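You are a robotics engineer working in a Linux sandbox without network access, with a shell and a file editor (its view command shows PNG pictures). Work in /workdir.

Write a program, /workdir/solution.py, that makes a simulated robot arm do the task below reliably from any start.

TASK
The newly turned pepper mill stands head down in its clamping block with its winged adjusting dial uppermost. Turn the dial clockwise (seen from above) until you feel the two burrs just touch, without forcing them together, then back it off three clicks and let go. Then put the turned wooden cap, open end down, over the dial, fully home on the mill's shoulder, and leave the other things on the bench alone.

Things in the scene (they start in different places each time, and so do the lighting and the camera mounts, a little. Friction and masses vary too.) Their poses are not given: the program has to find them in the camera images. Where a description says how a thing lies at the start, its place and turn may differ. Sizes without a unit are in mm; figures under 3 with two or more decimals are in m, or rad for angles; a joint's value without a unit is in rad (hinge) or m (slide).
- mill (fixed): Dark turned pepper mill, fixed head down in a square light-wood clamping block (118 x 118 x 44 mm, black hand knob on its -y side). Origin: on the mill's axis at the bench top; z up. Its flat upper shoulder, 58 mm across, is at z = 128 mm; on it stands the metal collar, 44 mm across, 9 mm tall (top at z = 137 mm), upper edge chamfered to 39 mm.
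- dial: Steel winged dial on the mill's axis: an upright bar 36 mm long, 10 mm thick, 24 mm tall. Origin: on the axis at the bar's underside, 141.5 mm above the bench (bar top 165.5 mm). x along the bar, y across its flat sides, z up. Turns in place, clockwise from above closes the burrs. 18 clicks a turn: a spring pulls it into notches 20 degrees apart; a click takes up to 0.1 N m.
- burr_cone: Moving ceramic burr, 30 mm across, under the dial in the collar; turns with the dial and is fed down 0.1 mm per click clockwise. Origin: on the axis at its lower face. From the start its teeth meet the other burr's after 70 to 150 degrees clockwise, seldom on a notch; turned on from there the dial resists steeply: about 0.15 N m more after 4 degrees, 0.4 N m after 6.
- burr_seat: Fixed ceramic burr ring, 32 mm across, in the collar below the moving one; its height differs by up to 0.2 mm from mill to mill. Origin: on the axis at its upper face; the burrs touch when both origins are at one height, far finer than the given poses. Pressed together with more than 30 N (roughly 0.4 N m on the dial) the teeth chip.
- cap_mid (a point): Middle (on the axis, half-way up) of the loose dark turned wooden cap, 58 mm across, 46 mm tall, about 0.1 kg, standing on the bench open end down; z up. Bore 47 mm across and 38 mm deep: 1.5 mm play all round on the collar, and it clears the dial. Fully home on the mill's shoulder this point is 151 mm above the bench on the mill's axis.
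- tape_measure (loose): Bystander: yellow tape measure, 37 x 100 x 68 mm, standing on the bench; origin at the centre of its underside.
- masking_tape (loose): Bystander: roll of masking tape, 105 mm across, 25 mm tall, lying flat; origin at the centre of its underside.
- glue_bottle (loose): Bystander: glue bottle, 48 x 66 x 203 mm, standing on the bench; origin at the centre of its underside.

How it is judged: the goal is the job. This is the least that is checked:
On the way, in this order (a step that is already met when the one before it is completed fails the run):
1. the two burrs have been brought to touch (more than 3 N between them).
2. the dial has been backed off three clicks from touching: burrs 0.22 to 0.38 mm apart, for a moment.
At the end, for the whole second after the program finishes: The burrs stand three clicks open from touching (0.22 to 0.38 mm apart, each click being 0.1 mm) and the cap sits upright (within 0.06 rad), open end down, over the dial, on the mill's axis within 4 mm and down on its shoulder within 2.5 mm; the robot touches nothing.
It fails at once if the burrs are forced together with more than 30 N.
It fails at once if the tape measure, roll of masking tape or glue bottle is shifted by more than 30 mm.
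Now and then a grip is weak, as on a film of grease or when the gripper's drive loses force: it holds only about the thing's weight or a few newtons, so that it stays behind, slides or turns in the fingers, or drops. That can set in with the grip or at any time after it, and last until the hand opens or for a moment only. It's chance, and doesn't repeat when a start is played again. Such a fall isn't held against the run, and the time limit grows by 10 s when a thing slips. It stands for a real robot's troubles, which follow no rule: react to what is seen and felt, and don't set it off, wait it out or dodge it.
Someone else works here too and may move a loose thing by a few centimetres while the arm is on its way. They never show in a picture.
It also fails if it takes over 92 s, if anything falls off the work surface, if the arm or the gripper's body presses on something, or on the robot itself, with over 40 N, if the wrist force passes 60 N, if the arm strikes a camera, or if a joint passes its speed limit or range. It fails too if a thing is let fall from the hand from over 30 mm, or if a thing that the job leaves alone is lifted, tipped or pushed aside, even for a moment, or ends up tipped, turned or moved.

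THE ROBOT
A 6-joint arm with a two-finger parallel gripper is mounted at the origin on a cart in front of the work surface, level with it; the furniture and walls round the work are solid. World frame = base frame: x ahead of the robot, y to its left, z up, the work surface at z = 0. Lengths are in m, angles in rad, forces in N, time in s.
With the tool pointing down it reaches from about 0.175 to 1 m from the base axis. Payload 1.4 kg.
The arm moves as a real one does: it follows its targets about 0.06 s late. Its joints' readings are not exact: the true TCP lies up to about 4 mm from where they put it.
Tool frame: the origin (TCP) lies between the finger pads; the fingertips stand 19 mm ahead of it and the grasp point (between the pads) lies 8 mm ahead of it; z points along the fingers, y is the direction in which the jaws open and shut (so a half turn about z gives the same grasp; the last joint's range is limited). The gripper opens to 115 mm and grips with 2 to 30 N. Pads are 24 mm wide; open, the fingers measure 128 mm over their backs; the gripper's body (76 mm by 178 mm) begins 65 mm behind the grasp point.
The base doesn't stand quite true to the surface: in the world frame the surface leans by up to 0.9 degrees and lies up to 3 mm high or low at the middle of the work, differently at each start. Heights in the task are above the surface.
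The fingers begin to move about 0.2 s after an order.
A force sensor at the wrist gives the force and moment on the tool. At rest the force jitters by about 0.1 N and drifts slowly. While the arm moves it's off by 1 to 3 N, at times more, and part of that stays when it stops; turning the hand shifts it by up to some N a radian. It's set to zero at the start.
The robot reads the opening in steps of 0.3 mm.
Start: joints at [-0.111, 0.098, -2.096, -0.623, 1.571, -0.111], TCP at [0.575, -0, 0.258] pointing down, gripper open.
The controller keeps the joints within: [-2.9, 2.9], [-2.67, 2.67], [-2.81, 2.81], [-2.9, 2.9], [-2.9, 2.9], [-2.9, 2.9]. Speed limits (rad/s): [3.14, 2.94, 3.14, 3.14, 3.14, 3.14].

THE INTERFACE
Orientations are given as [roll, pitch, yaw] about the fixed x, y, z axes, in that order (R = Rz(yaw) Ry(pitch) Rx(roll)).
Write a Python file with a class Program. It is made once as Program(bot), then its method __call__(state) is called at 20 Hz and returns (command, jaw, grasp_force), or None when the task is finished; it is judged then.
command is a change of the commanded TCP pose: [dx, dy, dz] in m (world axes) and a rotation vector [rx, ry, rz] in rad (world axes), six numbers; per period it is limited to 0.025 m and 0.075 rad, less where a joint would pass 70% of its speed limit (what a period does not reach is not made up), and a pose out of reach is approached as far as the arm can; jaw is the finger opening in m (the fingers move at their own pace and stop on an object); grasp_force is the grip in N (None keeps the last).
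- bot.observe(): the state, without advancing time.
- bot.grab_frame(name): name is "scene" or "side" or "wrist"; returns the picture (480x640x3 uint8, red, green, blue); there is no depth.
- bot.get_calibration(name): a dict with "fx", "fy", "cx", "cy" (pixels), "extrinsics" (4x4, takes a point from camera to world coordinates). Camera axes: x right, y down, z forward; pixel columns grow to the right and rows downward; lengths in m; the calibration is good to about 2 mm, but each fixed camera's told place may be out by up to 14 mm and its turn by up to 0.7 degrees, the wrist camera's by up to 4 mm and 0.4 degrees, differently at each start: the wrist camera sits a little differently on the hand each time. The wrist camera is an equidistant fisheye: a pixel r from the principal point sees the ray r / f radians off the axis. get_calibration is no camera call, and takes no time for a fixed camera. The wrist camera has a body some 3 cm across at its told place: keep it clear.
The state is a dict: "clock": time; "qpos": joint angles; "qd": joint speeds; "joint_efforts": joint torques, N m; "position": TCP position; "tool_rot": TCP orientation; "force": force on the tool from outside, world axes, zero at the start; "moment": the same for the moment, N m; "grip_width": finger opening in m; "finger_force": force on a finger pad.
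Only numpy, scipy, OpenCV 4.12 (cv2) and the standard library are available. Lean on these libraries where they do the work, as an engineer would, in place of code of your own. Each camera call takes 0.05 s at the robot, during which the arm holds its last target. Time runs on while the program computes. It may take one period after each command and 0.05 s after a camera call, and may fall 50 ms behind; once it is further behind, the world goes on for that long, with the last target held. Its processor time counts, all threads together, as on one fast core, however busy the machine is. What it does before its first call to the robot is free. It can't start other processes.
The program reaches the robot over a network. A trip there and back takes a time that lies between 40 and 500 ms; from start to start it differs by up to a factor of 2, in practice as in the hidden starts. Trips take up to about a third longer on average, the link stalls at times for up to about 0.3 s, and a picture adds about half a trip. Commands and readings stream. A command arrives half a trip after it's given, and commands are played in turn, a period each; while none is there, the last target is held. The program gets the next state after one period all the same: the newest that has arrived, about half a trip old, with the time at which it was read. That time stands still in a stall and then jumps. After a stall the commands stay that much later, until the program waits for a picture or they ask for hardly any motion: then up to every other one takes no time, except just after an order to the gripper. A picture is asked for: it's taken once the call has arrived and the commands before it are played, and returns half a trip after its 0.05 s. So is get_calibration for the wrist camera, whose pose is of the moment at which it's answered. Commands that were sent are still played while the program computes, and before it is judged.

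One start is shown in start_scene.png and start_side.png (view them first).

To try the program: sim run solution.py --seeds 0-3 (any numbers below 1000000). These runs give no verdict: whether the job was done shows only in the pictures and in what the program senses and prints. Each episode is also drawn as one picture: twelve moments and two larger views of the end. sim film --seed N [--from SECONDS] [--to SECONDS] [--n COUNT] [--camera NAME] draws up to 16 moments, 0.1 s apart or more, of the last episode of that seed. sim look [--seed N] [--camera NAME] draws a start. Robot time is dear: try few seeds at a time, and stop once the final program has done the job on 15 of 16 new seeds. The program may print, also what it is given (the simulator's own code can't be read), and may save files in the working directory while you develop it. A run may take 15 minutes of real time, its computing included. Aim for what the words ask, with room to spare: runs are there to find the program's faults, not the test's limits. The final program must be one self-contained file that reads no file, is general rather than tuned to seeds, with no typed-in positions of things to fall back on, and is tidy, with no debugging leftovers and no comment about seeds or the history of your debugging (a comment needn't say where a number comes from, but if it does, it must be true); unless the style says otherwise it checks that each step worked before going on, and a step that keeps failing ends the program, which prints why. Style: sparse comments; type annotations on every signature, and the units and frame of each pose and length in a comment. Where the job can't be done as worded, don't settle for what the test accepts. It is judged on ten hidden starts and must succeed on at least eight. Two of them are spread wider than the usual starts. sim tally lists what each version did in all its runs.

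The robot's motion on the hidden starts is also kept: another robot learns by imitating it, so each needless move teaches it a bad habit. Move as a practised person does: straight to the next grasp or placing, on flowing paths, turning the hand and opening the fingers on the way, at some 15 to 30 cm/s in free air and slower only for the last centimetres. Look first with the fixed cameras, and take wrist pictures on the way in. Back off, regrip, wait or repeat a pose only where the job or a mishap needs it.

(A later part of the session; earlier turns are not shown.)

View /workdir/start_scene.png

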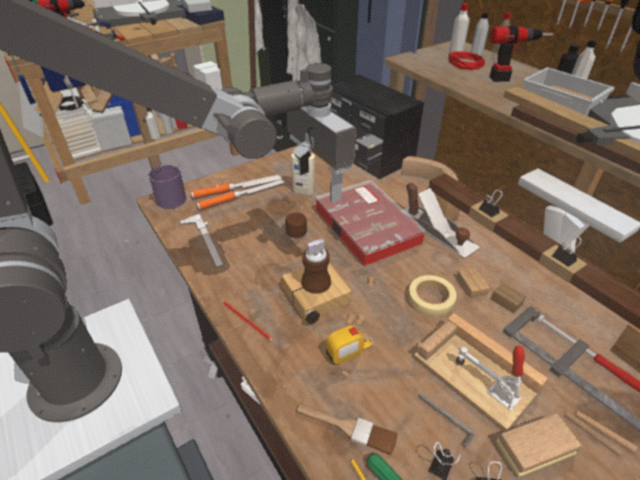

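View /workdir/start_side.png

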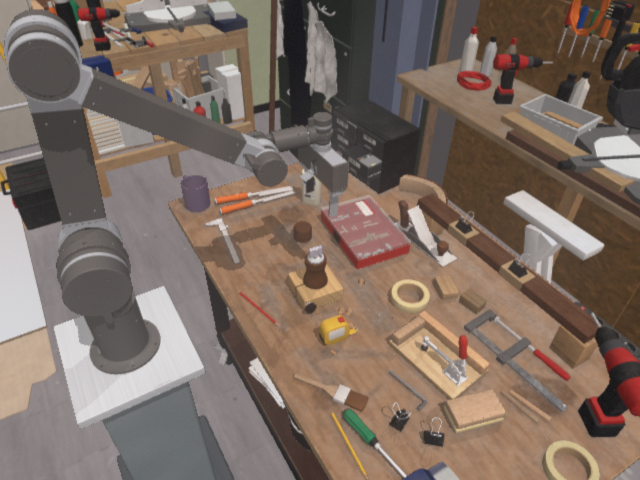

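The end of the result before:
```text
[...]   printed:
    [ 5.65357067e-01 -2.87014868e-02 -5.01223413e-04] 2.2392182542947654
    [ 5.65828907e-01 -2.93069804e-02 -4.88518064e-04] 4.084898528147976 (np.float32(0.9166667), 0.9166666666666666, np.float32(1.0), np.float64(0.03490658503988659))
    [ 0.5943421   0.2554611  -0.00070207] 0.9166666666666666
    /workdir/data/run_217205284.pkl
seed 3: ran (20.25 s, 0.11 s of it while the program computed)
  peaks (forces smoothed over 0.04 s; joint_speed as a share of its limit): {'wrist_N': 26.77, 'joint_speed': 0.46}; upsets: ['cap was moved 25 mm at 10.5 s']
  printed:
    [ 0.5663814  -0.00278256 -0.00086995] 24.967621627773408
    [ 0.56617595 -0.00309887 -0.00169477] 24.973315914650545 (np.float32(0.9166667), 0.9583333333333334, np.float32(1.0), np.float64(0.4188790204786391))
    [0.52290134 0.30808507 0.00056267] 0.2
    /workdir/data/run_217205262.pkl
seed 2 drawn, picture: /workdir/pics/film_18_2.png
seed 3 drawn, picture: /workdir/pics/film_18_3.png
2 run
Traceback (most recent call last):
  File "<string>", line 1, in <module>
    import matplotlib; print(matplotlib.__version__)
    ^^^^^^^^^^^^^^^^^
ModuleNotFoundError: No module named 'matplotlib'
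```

```bash
cd /workdir; cat > pl.py <<'E'
import pickle,sys,numpy as np,cv2
from scipy.spatial.transform import Rotation as Ro
def load(f):
    L=pickle.load(open(f,'rb'));S=L['st']
    g=lambda k:np.array([s[0][k] for s in S])
    o={k:g(k) for k in S[0][0]}
    o['cmd']=np.array([s[1] for s in S]);o['open']=np.array([s[2] for s in S]);o['grip']=np.array([s[3] for s in S])
    t=o['qpos'][:,0]-o['qpos'][:,5];o['yaw']=t+(o['tool_rot'][:,2]-t+np.pi)%(2*np.pi)-np.pi
    c,s=np.cos(o['yaw']),np.sin(o['yaw']);F=o['force']
    o['fh']=np.c_[c*F[:,0]+s*F[:,1],-s*F[:,0]+c*F[:,1],F[:,2]]
    return L,o
def panel(x,ys,name,w=1500,h=230,yl=None):
    im=np.full((h,w,3),255,np.uint8);ys=np.atleast_2d(np.array(ys,float))
    lo,hi=yl or (ys.min(),ys.max()+1e-9);x0,x1=x.min(),x.max()
    X=lambda v:(50+(v-x0)/(x1-x0)*(w-60));Y=lambda v:(h-20-(v-lo)/(hi-lo)*(h-35))
    def tk(a,b,n):
        s=10**np.floor(np.log10((b-a)/n));s*=[k for k in(1,2,5,10) if k*s>=(b-a)/n][0];return np.arange(np.ceil(a/s)*s,b,s)
    for v in tk(lo,hi,7): cv2.line(im,(50,int(Y(v))),(w,int(Y(v))),(220,)*3);cv2.putText(im,'%.3g'%round(v,6),(0,int(Y(v))),0,.4,(0,0,0))
    for v in tk(x0,x1,25): cv2.line(im,(int(X(v)),0),(int(X(v)),h-20),(220,)*3);cv2.putText(im,'%.4g'%v,(int(X(v))-8,h-5),0,.4,(0,0,0))
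    for y,c in zip(ys,[(0,0,220),(0,150,0),(220,0,0),(0,0,0)]): cv2.polylines(im,[(np.c_[X(x),Y(y)]*8).astype(np.int32)],False,c,1,cv2.LINE_AA,3)
    cv2.putText(im,name,(60,14),0,.5,(0,0,0));return im
def full(f,w=1000):
    L,o=load(f);t=o['clock'];d=np.degrees
    k=(o['open']==0)&(o['grip_width']<.025)
    return np.vstack([panel(t,o['fh'].T,'F hand xyz '+f,w),panel(t,[o['moment'][:,2]],'Mz',w),panel(t,[d(o['yaw']),d(o['cmd'][:,3])],'yaw',w),panel(t,[np.minimum(o['grip_width']*1e3,70),o['finger_force']],'width, finger F',w),panel(t,np.clip((o['position']-o['cmd'][:,:3]).T*1e3,-2,2),'pos-cmd',w),panel(-d(o['yaw'][k]),[o['moment'][k,2]],'Mz vs cw',w,300),panel(-d(o['yaw'][k]),[np.minimum(o['grip_width'][k]*1e3,14)],'w vs cw',w)])
if __name__=='__main__': cv2.imwrite('m1.png',np.hstack([full(f) for f in sys.argv[1:]]))
E
python pl.py data/run_217205284.pkl data/run_217205262.pkl
```

View /workdir/m1.png

View /workdir/pics/film_18_3.png

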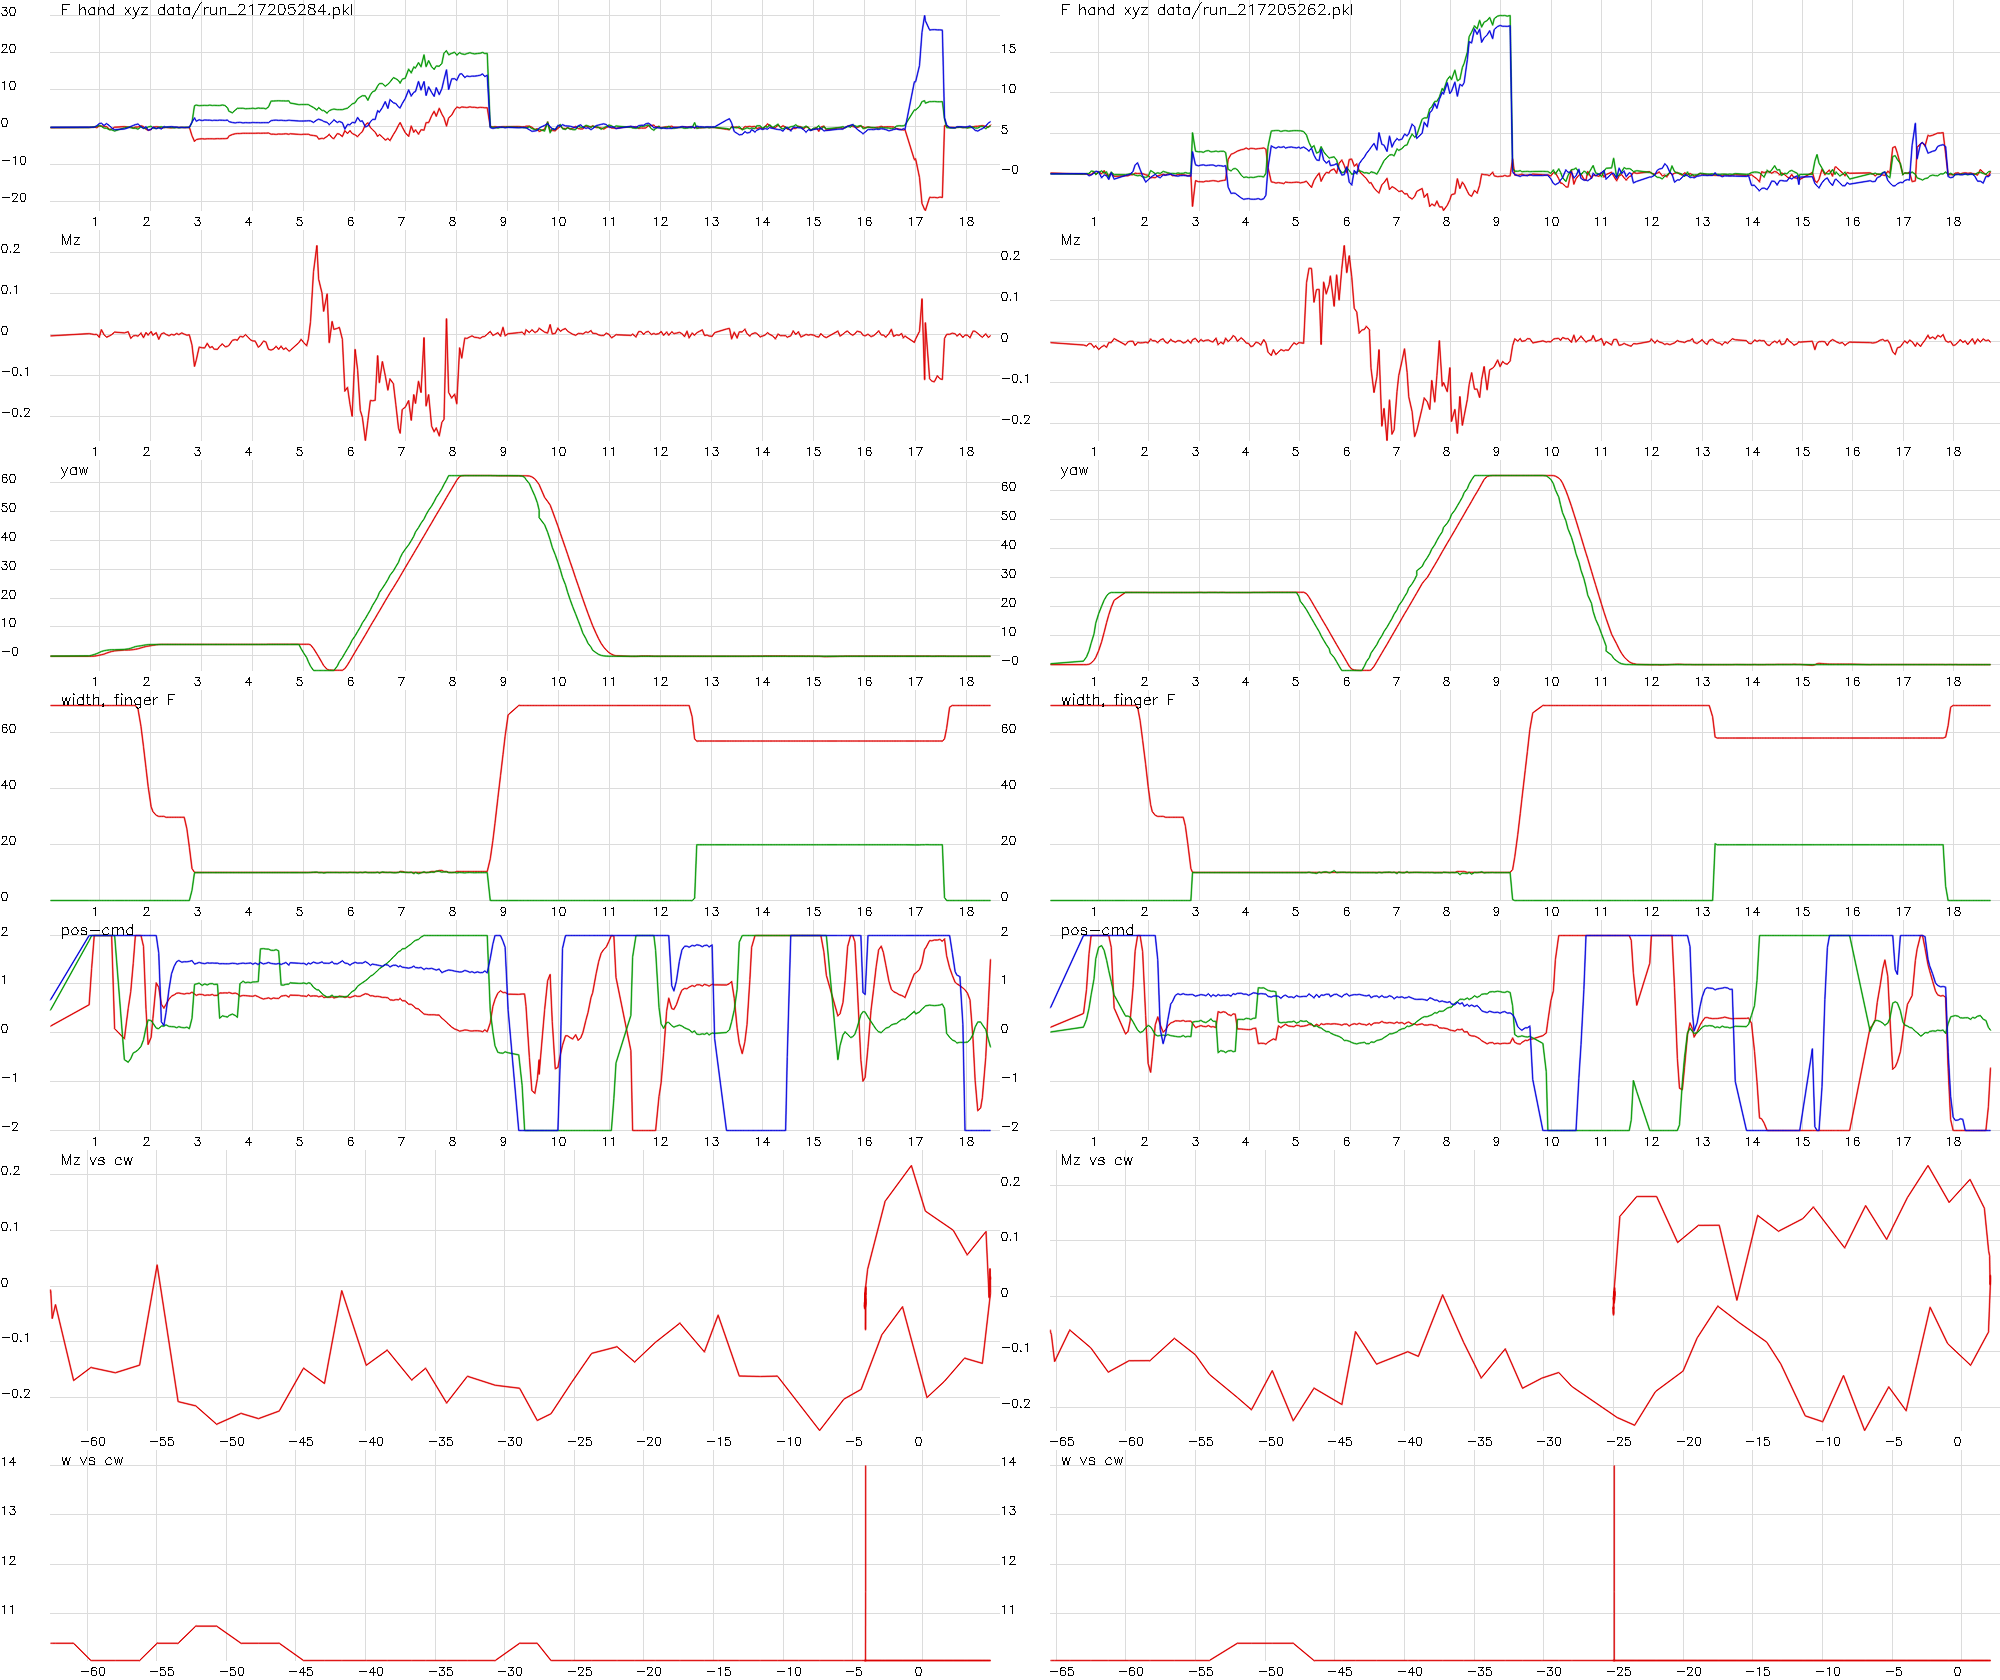

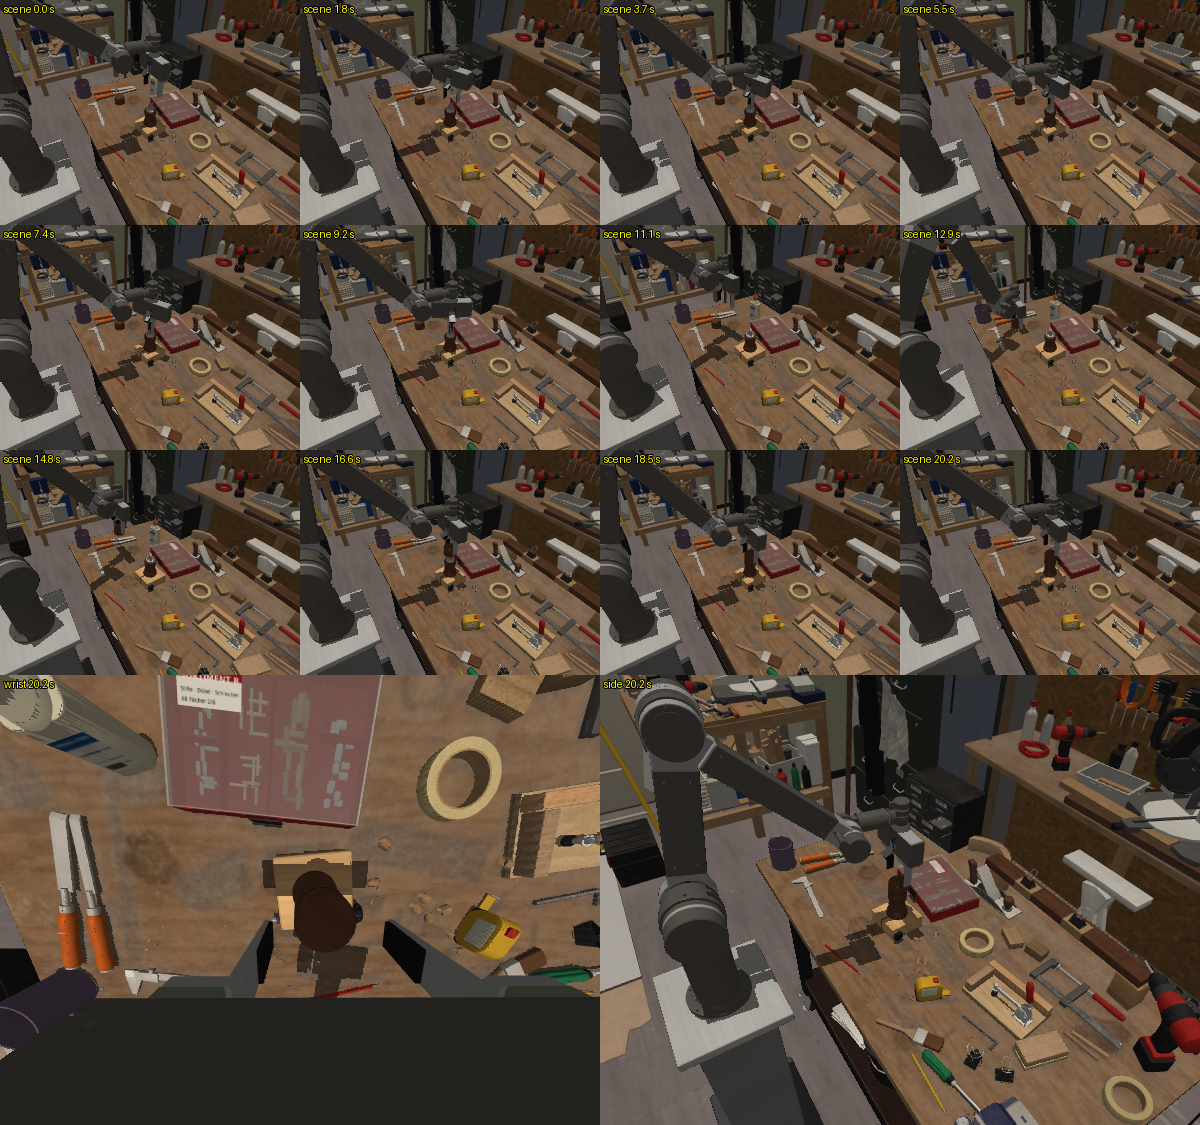

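```bash
cd /workdir; cat > lib.py <<'E'
from pl import *
import os
exec(open('vis.py').read()+open('arm.py').read())
np.set_printoptions(precision=2,suppress=True,linewidth=170)
def tool(st):
    T=np.eye(4);T[:3,:3]=Rotation.from_euler('xyz',st['tool_rot']).as_matrix();T[:3,3]=st['position'];return T
def dots(im,px,s,c=(0,255,0)):
    for x in px: cv2.circle(im,tuple(((x+.5)*s-.5).round().astype(int)),1,c,-1)
def mont(ims,c,f):
    while len(ims)%c: ims.append(ims[0]*0)
    cv2.imwrite(f,np.vstack([np.hstack(ims[i:i+c]) for i in range(0,len(ims),c)])[...,::-1])
def wv(L,i):
    n,im,st=L['ims'][i]; return hand_view(im,L['cal']['wrist'],tool(st),L['mount'],st['grip_width'])
E
cat > c.py <<'E'
from lib import *
ims=[]
for f,foot in (('data/run_217205284.pkl',[.5655,-.029,0]),('data/run_217205262.pkl',[.566,-.003,0])):
    L,o=load(f)
    for i in (2,3,4):
        v=wv(L,i);st=L['ims'][i][2];r=measure_dial(v,np.array(foot),.02);print(st['clock'],st['position']*1e3,np.degrees(st['tool_rot']),np.abs(st['qd']).max(),r and (r[0]*1e3,np.degrees(r[1])),v.dbg)
    ims+=[L['ims'][i][1] for i in (3,4,5,6,7,8)]
    k=np.where((o['open']==0)&(o['grip_width']<.025))[0]
    if 1:
      for j in k[44:][:62]: print('%.3f yaw %.2f cmd %.2f qd %.3f Mz %.3f eff %.3f'%(o['clock'][j],np.degrees(o['yaw'][j]),np.degrees(o['cmd'][j,3]),o['qd'][j,5],o['moment'][j,2],o['joint_efforts'][j,5]),o['fh'][j],o['moment'][j,:2],(o['position'][j]-o['cmd'][j,:3])*1e3)
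mont(ims,3,'m1.png')
E
python c.py
```

View /workdir/m1.png

```text
0.6333 [574.26   0.08 256.3 ] [-179.98    0.14   -0.  ] 0.0013990514673631218 (array([565.36, -28.7 ,  -0.52]), np.float64(2.2311556089328204)) (np.float32(0.9135936), 0.9295774647887324, np.float32(1.0), np.float64(0.03490658503988659))
1.45 [564.98 -29.26 213.12] [-179.94    0.27    2.16] 0.01691607597062657 (array([565.83, -29.31,  -0.52]), np.float64(4.024562467109043)) (np.float32(0.9166667), 0.9305555555555556, np.float32(1.0), np.float64(0.03490658503988659))
9.1833 [566.59 -29.61 168.84] [179.97   0.    62.57] 0.006211760593939034 (array([564.99, -28.25,  -0.5 ]), np.float64(63.63878337952248)) (np.float32(0.87159693), 0.8783783783783784, np.float32(1.0), np.float64(1.117010721276371))
4.950 yaw 4.16 cmd 2.58 qd 0.001 Mz -0.011 eff 0.114 [-1.91  6.14  1.71] [1.18 0.47] [0.76 1.02 1.42]
5.000 yaw 4.16 cmd 1.08 qd -0.004 Mz -0.020 eff 0.130 [-1.86  6.12  1.7 ] [1.18 0.48] [0.76 1.03 1.43]
5.058 yaw 4.15 cmd -0.42 qd -0.002 Mz -0.027 eff 0.124 [-1.84  6.12  1.73] [1.18 0.47] [0.75 1.01 1.4 ]
5.092 yaw 4.16 cmd -1.92 qd 0.001 Mz -0.011 eff 0.094 [-1.85  6.09  1.78] [1.18 0.48] [0.78 1.03 1.43]
5.133 yaw 3.97 cmd -3.42 qd 0.233 Mz 0.031 eff 0.318 [-2.1   5.75  1.74] [1.17 0.49] [0.75 1.02 1.42]
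5.192 yaw 2.71 cmd -4.92 qd 0.459 Mz 0.153 eff 0.329 [-2.18  5.32  1.32] [1.13 0.5 ] [0.76 0.94 1.45]
5.258 yaw 0.82 cmd -4.92 qd 0.509 Mz 0.218 eff 0.405 [-2.36  4.68  1.97] [0.98 0.47] [0.76 0.89 1.43]
5.292 yaw -0.18 cmd -4.92 qd 0.528 Mz 0.135 eff 0.284 [-3.13  5.27  2.16] [1.05 0.58] [0.74 0.88 1.43]
5.358 yaw -2.19 cmd -4.92 qd 0.500 Mz 0.101 eff 0.304 [-2.96  4.53  1.88] [0.94 0.53] [0.76 0.81 1.46]
5.392 yaw -3.19 cmd -4.92 qd 0.496 Mz 0.057 eff 0.258 [-3.02  4.5   1.59] [0.9 0.5] [0.73 0.78 1.43]
5.458 yaw -4.54 cmd -4.92 qd 0.141 Mz 0.099 eff 0.169 [-2.42  3.83  1.3 ] [0.89 0.39] [0.74 0.74 1.43]
5.500 yaw -4.76 cmd -4.92 qd 0.054 Mz -0.020 eff 0.077 [-1.9   4.47  0.75] [0.96 0.29] [0.73 0.74 1.43]
5.558 yaw -4.83 cmd -4.92 qd 0.007 Mz 0.032 eff 0.177 [-2.81  4.79  1.43] [1.02 0.42] [0.74 0.77 1.46]
5.592 yaw -4.85 cmd -4.92 qd 0.006 Mz 0.013 eff 0.148 [-3.03  4.88  2.01] [1.05 0.49] [0.72 0.74 1.42]
5.658 yaw -4.85 cmd -3.42 qd -0.002 Mz 0.015 eff 0.157 [-1.68  4.76  1.31] [1.05 0.3 ] [0.74 0.74 1.42]
5.700 yaw -4.85 cmd -1.92 qd 0.003 Mz 0.017 eff 0.138 [-1.82  4.75  1.56] [1.04 0.33] [0.75 0.74 1.44]
5.758 yaw -4.86 cmd -0.42 qd -0.001 Mz -0.012 eff -0.003 [-2.47  4.76  1.25] [1.02 0.38] [0.75 0.74 1.48]
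5.808 yaw -4.27 cmd 1.08 qd -0.371 Mz -0.138 eff -0.364 [-0.87  4.96 -0.48] [1.06 0.12] [0.73 0.75 1.44]
5.858 yaw -2.99 cmd 2.58 qd -0.481 Mz -0.129 eff -0.281 [-1.66  5.17  0.78] [1.19 0.25] [0.74 0.75 1.43]
5.908 yaw -1.55 cmd 4.08 qd -0.492 Mz -0.170 eff -0.305 [-0.88  5.73  0.68] [1.23 0.16] [0.73 0.81 1.39]
5.950 yaw -0.30 cmd 5.58 qd -0.478 Mz -0.199 eff -0.323 [-1.64  6.27  1.32] [1.29 0.26] [0.74 0.85 1.42]
6.008 yaw 1.46 cmd 7.08 qd -0.515 Mz -0.036 eff -0.204 [-2.03  6.58  1.24] [1.37 0.39] [0.76 0.88 1.45]
6.058 yaw 2.94 cmd 8.58 qd -0.521 Mz -0.087 eff -0.294 [-2.48  7.68  2.67] [1.51 0.51] [0.75 0.96 1.43]
6.108 yaw 4.43 cmd 10.08 qd -0.501 Mz -0.185 eff -0.327 [-1.62  8.12  1.61] [1.5  0.41] [0.75 1.   1.43]
6.150 yaw 5.67 cmd 11.58 qd -0.523 Mz -0.202 eff -0.411 [-1.19  8.47  1.74] [1.55 0.38] [0.77 1.03 1.43]
6.208 yaw 7.42 cmd 13.08 qd -0.519 Mz -0.259 eff -0.404 [0.72 8.44 0.13] [1.54 0.06] [0.81 1.07 1.46]
6.258 yaw 8.92 cmd 14.58 qd -0.528 Mz -0.210 eff -0.382 [1.19 7.27 0.39] [1.55 0.03] [0.79 1.11 1.43]
6.308 yaw 10.44 cmd 16.08 qd -0.516 Mz -0.161 eff -0.277 [-0.    8.69  1.47] [1.6  0.32] [0.76 1.17 1.39]
6.350 yaw 11.68 cmd 17.58 qd -0.517 Mz -0.162 eff -0.354 [-0.65  9.55  2.14] [1.74 0.52] [0.76 1.18 1.41]
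6.400 yaw 13.19 cmd 19.08 qd -0.508 Mz -0.161 eff -0.271 [-1.24  9.81  2.09] [1.82 0.62] [0.75 1.23 1.4 ]
6.450 yaw 14.71 cmd 20.58 qd -0.508 Mz -0.051 eff -0.225 [-2.41 11.07  4.49] [1.96 1.04] [0.75 1.28 1.39]
6.483 yaw 15.70 cmd 22.08 qd -0.537 Mz -0.117 eff -0.273 [-1.91 11.75  4.09] [1.94 0.98] [0.74 1.32 1.38]
6.542 yaw 17.45 cmd 23.58 qd -0.527 Mz -0.066 eff -0.323 [-2.6  11.71  5.31] [2.02 1.29] [0.73 1.36 1.37]
6.600 yaw 19.21 cmd 25.08 qd -0.505 Mz -0.100 eff -0.222 [-3.4  11.04  6.89] [1.89 1.21] [0.73 1.4  1.4 ]
6.650 yaw 20.70 cmd 26.58 qd -0.508 Mz -0.136 eff -0.293 [-3.02 11.51  5.1 ] [1.97 1.29] [0.72 1.44 1.39]
6.692 yaw 21.97 cmd 28.08 qd -0.507 Mz -0.108 eff -0.257 [-3.52 12.14  7.44] [1.96 1.42] [0.68 1.49 1.36]
6.758 yaw 23.79 cmd 29.58 qd -0.480 Mz -0.120 eff -0.291 [-1.91 13.34  6.59] [2.14 1.45] [0.67 1.55 1.39]
6.808 yaw 25.22 cmd 31.08 qd -0.501 Mz -0.172 eff -0.340 [-0.85 13.01  6.39] [2.12 1.34] [0.68 1.61 1.39]
6.858 yaw 26.71 cmd 32.58 qd -0.516 Mz -0.229 eff -0.359 [ 0.56 12.55  5.46] [2.08 1.05] [0.68 1.67 1.36]
6.892 yaw 27.70 cmd 34.08 qd -0.532 Mz -0.241 eff -0.383 [ 1.3  11.86  5.22] [2.01 0.88] [0.7  1.68 1.38]
6.933 yaw 28.96 cmd 35.58 qd -0.527 Mz -0.183 eff -0.327 [ 0.1  12.94  6.38] [2.08 1.18] [0.66 1.72 1.35]
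6.992 yaw 30.71 cmd 37.08 qd -0.526 Mz -0.178 eff -0.320 [-1.43 13.17  7.74] [2.04 1.47] [0.66 1.74 1.34]
7.058 yaw 32.72 cmd 38.58 qd -0.512 Mz -0.161 eff -0.307 [-2.43 15.62 10.05] [2.18 2.01] [0.59 1.79 1.33]
7.108 yaw 34.21 cmd 40.08 qd -0.519 Mz -0.209 eff -0.365 [ 0.35 14.61  8.39] [2.23 1.55] [0.59 1.83 1.34]
7.158 yaw 35.72 cmd 41.58 qd -0.509 Mz -0.147 eff -0.340 [-1.31 16.18  9.42] [2.37 2.11] [0.55 1.88 1.37]
7.192 yaw 36.72 cmd 43.08 qd -0.511 Mz -0.168 eff -0.327 [-0.69 15.9   9.56] [2.28 1.91] [0.51 1.9  1.34]
7.250 yaw 38.47 cmd 44.58 qd -0.570 Mz -0.114 eff -0.345 [-1.82 17.35 12.31] [2.42 2.31] [0.49 1.92 1.34]
7.300 yaw 39.98 cmd 46.08 qd -0.507 Mz -0.142 eff -0.356 [-0.65 16.26 10.04] [2.34 2.12] [0.44 1.96 1.34]
7.358 yaw 41.74 cmd 47.58 qd -0.555 Mz -0.007 eff -0.235 [-0.74 19.44 12.28] [2.56 2.52] [0.39 2.01 1.3 ]
7.400 yaw 42.98 cmd 49.08 qd -0.501 Mz -0.174 eff -0.343 [ 1.31 16.3   8.55] [2.36 1.91] [0.38 2.03 1.32]
7.450 yaw 44.49 cmd 50.58 qd -0.510 Mz -0.147 eff -0.288 [ 1.27 17.89 10.85] [2.48 2.24] [0.37 2.08 1.32]
7.508 yaw 46.23 cmd 52.08 qd -0.526 Mz -0.224 eff -0.346 [ 3.1  16.25  9.37] [2.43 1.9 ] [0.37 2.14 1.33]
7.558 yaw 47.73 cmd 53.58 qd -0.516 Mz -0.237 eff -0.375 [ 4.31 15.54  8.3 ] [2.46 1.69] [0.37 2.2  1.31]
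7.600 yaw 48.98 cmd 55.08 qd -0.542 Mz -0.228 eff -0.377 [ 2.99 16.45 10.65] [2.42 2.03] [0.37 2.25 1.29]
7.658 yaw 50.73 cmd 56.58 qd -0.529 Mz -0.248 eff -0.407 [ 5.13 16.37  8.77] [2.55 1.89] [0.37 2.29 1.31]
7.708 yaw 52.23 cmd 58.08 qd -0.518 Mz -0.214 eff -0.375 [ 3.53 17.15 10.38] [2.48 2.13] [0.3  2.28 1.24]
7.750 yaw 53.49 cmd 59.58 qd -0.519 Mz -0.207 eff -0.330 [ 2.54 19.94 12.79] [2.51 2.74] [0.27 2.3  1.26]
7.800 yaw 55.00 cmd 61.08 qd -0.558 Mz 0.039 eff -0.225 [ 0.36 20.53 15.42] [2.34 3.01] [0.22 2.25 1.28]
7.842 yaw 56.26 cmd 62.58 qd -0.514 Mz -0.141 eff -0.235 [ 2.53 19.46 10.13] [2.5  2.73] [0.18 2.28 1.29]
7.900 yaw 58.00 cmd 62.58 qd -0.529 Mz -0.155 eff -0.324 [ 3.26 19.84 12.99] [2.53 2.76] [0.12 2.31 1.28]
7.958 yaw 59.76 cmd 62.58 qd -0.508 Mz -0.145 eff -0.284 [ 4.73 20.14 13.02] [2.6 2.8] [0.08 2.33 1.27]
8.000 yaw 61.00 cmd 62.58 qd -0.497 Mz -0.169 eff -0.346 [ 5.44 19.41 12.63] [2.58 2.71] [0.07 2.31 1.26]
0.5417 [574.92   0.02 257.06] [-179.99    0.06    0.  ] 0.004241375371060561 (array([566.39,  -2.78,  -0.84]), np.float64(24.955811148063685)) (np.float32(0.9166667), 0.9859154929577465, np.float32(1.0), np.float64(0.4537856055185257))
1.475 [566.35  -2.41 213.79] [-179.94    0.09   24.95] 0.028257842332065256 (array([566.19,  -3.09,  -1.64]), np.float64(24.955309122792585)) (np.float32(0.9166667), 0.9583333333333334, np.float32(1.0), np.float64(0.4188790204786391))
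9.7917 [566.1   -3.19 166.48] [-179.97    0.02   65.46] 0.0032216751291600904 (array([565.65,  -3.24,  -1.45]), np.float64(65.00912288831817)) (np.float32(0.8333333), 0.8378378378378378, np.float32(1.0), np.float64(1.1519173063162575))
4.975 yaw 25.02 cmd 23.47 qd 0.000 Mz -0.001 eff 0.127 [-1.07  5.33  3.29] [0.76 0.51] [0.15 0.22 0.74]
5.000 yaw 25.02 cmd 21.97 qd -0.000 Mz -0.002 eff 0.138 [-1.12  5.33  3.17] [0.76 0.51] [0.13 0.25 0.74]
5.067 yaw 25.02 cmd 20.47 qd -0.002 Mz -0.003 eff 0.115 [-1.05  5.25  3.31] [0.76 0.51] [0.14 0.24 0.75]
5.125 yaw 24.57 cmd 18.97 qd 0.323 Mz 0.144 eff 0.355 [-0.92  4.8   3.09] [0.74 0.46] [0.15 0.24 0.75]
5.175 yaw 23.36 cmd 17.47 qd 0.483 Mz 0.180 eff 0.385 [-1.32  3.88  2.83] [0.68 0.44] [0.17 0.2  0.8 ]
5.225 yaw 21.93 cmd 15.97 qd 0.521 Mz 0.180 eff 0.379 [-1.68  3.25  3.18] [0.64 0.43] [0.17 0.19 0.76]
5.275 yaw 20.42 cmd 14.47 qd 0.493 Mz 0.098 eff 0.281 [-0.83  3.47  2.31] [0.59 0.33] [0.14 0.14 0.72]
5.325 yaw 18.94 cmd 12.97 qd 0.510 Mz 0.128 eff 0.351 [-0.33  2.58  1.72] [0.49 0.17] [0.18 0.15 0.79]
5.375 yaw 17.43 cmd 11.47 qd 0.507 Mz 0.129 eff 0.313 [0.08 2.71 1.65] [0.48 0.12] [0.15 0.11 0.73]
5.417 yaw 16.17 cmd 9.97 qd 0.546 Mz -0.006 eff 0.195 [-0.92  3.37  3.06] [0.51 0.29] [0.19 0.1  0.78]
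5.467 yaw 14.68 cmd 8.47 qd 0.508 Mz 0.146 eff 0.321 [-0.29  2.76  1.73] [0.47 0.13] [0.17 0.06 0.77]
5.517 yaw 13.18 cmd 6.97 qd 0.531 Mz 0.118 eff 0.225 [0.18 2.32 1.35] [ 0.39 -0.01] [0.18 0.03 0.79]
5.575 yaw 11.43 cmd 5.47 qd 0.490 Mz 0.140 eff 0.322 [0.12 1.97 1.6 ] [0.38 0.03] [0.19 0.02 0.79]
5.600 yaw 10.68 cmd 3.97 qd 0.511 Mz 0.161 eff 0.295 [0.4  2.01 1.02] [ 0.36 -0.04] [ 0.18 -0.    0.74]
5.675 yaw 8.44 cmd 2.47 qd 0.553 Mz 0.088 eff 0.290 [0.6 2.1 1.1] [ 0.32 -0.07] [ 0.19 -0.04  0.79]
5.725 yaw 6.93 cmd 0.97 qd 0.500 Mz 0.164 eff 0.291 [0.07 1.69 1.27] [ 0.35 -0.04] [ 0.18 -0.05  0.79]
5.775 yaw 5.43 cmd -0.53 qd 0.541 Mz 0.103 eff 0.261 [1.3  0.62 0.56] [ 0.27 -0.22] [ 0.18 -0.07  0.76]
5.825 yaw 3.94 cmd -2.03 qd 0.508 Mz 0.178 eff 0.346 [ 1.71  0.15 -0.14] [ 0.19 -0.33] [ 0.16 -0.1   0.74]
5.875 yaw 2.45 cmd -2.03 qd 0.511 Mz 0.236 eff 0.404 [ 1.04  0.23 -0.1 ] [ 0.13 -0.28] [ 0.18 -0.15  0.78]
5.925 yaw 0.94 cmd -2.03 qd 0.524 Mz 0.170 eff 0.330 [0.14 0.78 0.86] [ 0.19 -0.16] [ 0.18 -0.16  0.8 ]
5.975 yaw -0.56 cmd -2.03 qd 0.495 Mz 0.211 eff 0.365 [ 1.79  0.4  -1.02] [ 0.1  -0.32] [ 0.15 -0.17  0.76]
6.025 yaw -1.59 cmd -2.03 qd 0.165 Mz 0.159 eff 0.188 [ 1.82 -0.06 -1.39] [ 0.1  -0.39] [ 0.17 -0.2   0.77]
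6.075 yaw -1.89 cmd -2.03 qd 0.043 Mz 0.083 eff 0.183 [0.95 0.05 0.43] [ 0.15 -0.22] [ 0.19 -0.21  0.79]
6.125 yaw -1.97 cmd -2.03 qd 0.014 Mz 0.073 eff 0.239 [ 1.22  0.21 -0.01] [ 0.18 -0.26] [ 0.18 -0.22  0.78]
6.175 yaw -2.01 cmd -2.03 qd 0.003 Mz 0.022 eff 0.147 [0.33 0.39 1.24] [ 0.16 -0.11] [ 0.2  -0.21  0.79]
6.225 yaw -2.01 cmd -2.03 qd 0.001 Mz 0.029 eff 0.158 [-0.06  0.28  1.71] [ 0.15 -0.05] [ 0.18 -0.2   0.78]
6.275 yaw -2.02 cmd -0.53 qd 0.000 Mz 0.031 eff 0.192 [-0.31  0.11  2.09] [ 0.12 -0.  ] [ 0.17 -0.19  0.76]
6.317 yaw -2.02 cmd 0.97 qd 0.003 Mz 0.039 eff 0.155 [-0.6   0.13  2.52] [0.11 0.05] [ 0.16 -0.22  0.76]
6.375 yaw -2.03 cmd 2.47 qd 0.000 Mz 0.030 eff 0.154 [-1.14  0.04  2.98] [0.1  0.15] [ 0.19 -0.22  0.78]
6.408 yaw -1.88 cmd 3.97 qd -0.230 Mz -0.064 eff -0.325 [-1.09  0.24  3.28] [0.1 0.2] [ 0.16 -0.19  0.72]
6.467 yaw -0.61 cmd 5.47 qd -0.438 Mz -0.123 eff -0.303 [-1.74  0.15  3.78] [0.13 0.32] [ 0.2  -0.19  0.75]
6.525 yaw 1.05 cmd 6.97 qd -0.507 Mz -0.084 eff -0.234 [-2.16 -0.03  2.97] [0.14 0.33] [ 0.21 -0.15  0.76]
6.567 yaw 2.30 cmd 8.47 qd -0.513 Mz -0.019 eff -0.099 [-2.37  0.43  5.09] [0.17 0.39] [ 0.2  -0.14  0.73]
6.625 yaw 4.02 cmd 9.97 qd -0.492 Mz -0.205 eff -0.269 [-1.35  1.11  3.65] [0.18 0.29] [ 0.24 -0.13  0.76]
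6.667 yaw 5.27 cmd 11.47 qd -0.512 Mz -0.162 eff -0.283 [-1.11  1.61  3.55] [0.21 0.23] [ 0.21 -0.1   0.73]
6.725 yaw 7.00 cmd 12.97 qd -0.503 Mz -0.241 eff -0.434 [-0.55  2.02  2.78] [0.26 0.14] [ 0.2  -0.06  0.73]
6.775 yaw 8.52 cmd 14.47 qd -0.527 Mz -0.142 eff -0.308 [-1.94  2.33  4.67] [0.34 0.45] [ 0.22 -0.02  0.76]
6.825 yaw 10.01 cmd 15.97 qd -0.508 Mz -0.225 eff -0.376 [-1.61  2.36  3.32] [0.34 0.29] [ 0.21 -0.02  0.74]
6.867 yaw 11.26 cmd 17.47 qd -0.502 Mz -0.214 eff -0.354 [-1.73  2.23  3.89] [0.31 0.37] [ 0.2  -0.    0.71]
6.925 yaw 13.02 cmd 18.97 qd -0.533 Mz -0.121 eff -0.345 [-1.97  3.08  4.37] [0.43 0.46] [0.22 0.02 0.74]
6.958 yaw 14.03 cmd 20.47 qd -0.527 Mz -0.082 eff -0.226 [-2.19  2.93  4.19] [0.4  0.49] [0.2  0.05 0.73]
7.025 yaw 16.03 cmd 21.97 qd -0.509 Mz -0.046 eff -0.273 [-2.11  3.12  4.31] [0.46 0.54] [0.21 0.08 0.74]
7.075 yaw 17.54 cmd 23.47 qd -0.525 Mz -0.017 eff -0.165 [-2.49  3.49  4.92] [0.49 0.63] [0.18 0.09 0.72]
7.125 yaw 19.03 cmd 24.97 qd -0.562 Mz -0.074 eff -0.225 [-2.48  3.6   4.72] [0.53 0.68] [0.21 0.14 0.73]
7.158 yaw 20.04 cmd 26.47 qd -0.496 Mz -0.134 eff -0.256 [-2.88  4.13  4.98] [0.56 0.73] [0.22 0.13 0.74]
7.225 yaw 22.02 cmd 27.97 qd -0.515 Mz -0.171 eff -0.351 [-3.11  4.94  6.16] [0.59 0.89] [0.18 0.16 0.71]
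7.275 yaw 23.52 cmd 29.47 qd -0.498 Mz -0.231 eff -0.383 [-2.82  4.55  5.84] [0.55 0.74] [0.18 0.19 0.69]
7.317 yaw 24.76 cmd 30.97 qd -0.512 Mz -0.217 eff -0.353 [-2.18  4.79  4.39] [0.58 0.65] [0.17 0.23 0.69]
7.317 yaw 24.76 cmd 32.47 qd -0.512 Mz -0.217 eff -0.353 [-2.18  4.79  4.39] [0.58 0.65] [0.17 0.23 0.69]
7.425 yaw 28.01 cmd 33.97 qd -0.515 Mz -0.162 eff -0.346 [-1.82  6.77  5.03] [0.78 0.84] [0.19 0.31 0.69]
7.467 yaw 28.96 cmd 35.47 qd -0.246 Mz -0.136 eff -0.217 [-2.91  6.92  6.39] [0.75 1.03] [0.16 0.33 0.68]
7.525 yaw 30.16 cmd 36.97 qd -0.453 Mz -0.146 eff -0.318 [-2.46  6.95  5.84] [0.81 1.06] [0.16 0.34 0.67]
7.575 yaw 31.56 cmd 38.47 qd -0.501 Mz -0.165 eff -0.323 [-4.06  8.07  7.58] [0.87 1.41] [0.17 0.36 0.72]
7.617 yaw 32.79 cmd 39.97 qd -0.529 Mz -0.094 eff -0.227 [-3.76  8.31  7.8 ] [0.87 1.33] [0.17 0.37 0.71]
7.675 yaw 34.52 cmd 41.47 qd -0.519 Mz -0.146 eff -0.360 [-3.96  8.99  8.73] [0.96 1.52] [0.15 0.42 0.67]
7.717 yaw 35.78 cmd 42.97 qd -0.527 Mz -0.082 eff -0.238 [-3.37  8.98  8.14] [0.93 1.42] [0.15 0.41 0.67]
7.767 yaw 37.29 cmd 44.47 qd -0.526 Mz 0.003 eff -0.191 [-4.11  9.52  9.25] [0.96 1.58] [0.11 0.44 0.64]
7.825 yaw 39.04 cmd 45.97 qd -0.519 Mz -0.107 eff -0.261 [-4.12 10.59 10.12] [1.02 1.75] [0.1  0.45 0.65]
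7.850 yaw 39.79 cmd 47.47 qd -0.508 Mz -0.099 eff -0.183 [-4.54 10.3   9.89] [0.97 1.8 ] [0.1  0.45 0.64]
7.925 yaw 42.04 cmd 48.97 qd -0.501 Mz -0.121 eff -0.240 [-3.9  11.68 11.29] [1.08 1.88] [0.08 0.51 0.63]
7.975 yaw 43.54 cmd 50.47 qd -0.522 Mz -0.063 eff -0.200 [-3.2  12.1   9.95] [1.08 1.88] [0.06 0.53 0.64]
8.008 yaw 44.52 cmd 51.97 qd -0.508 Mz -0.194 eff -0.335 [-2.57 11.68 10.24] [1.13 1.8 ] [0.05 0.53 0.59]
```

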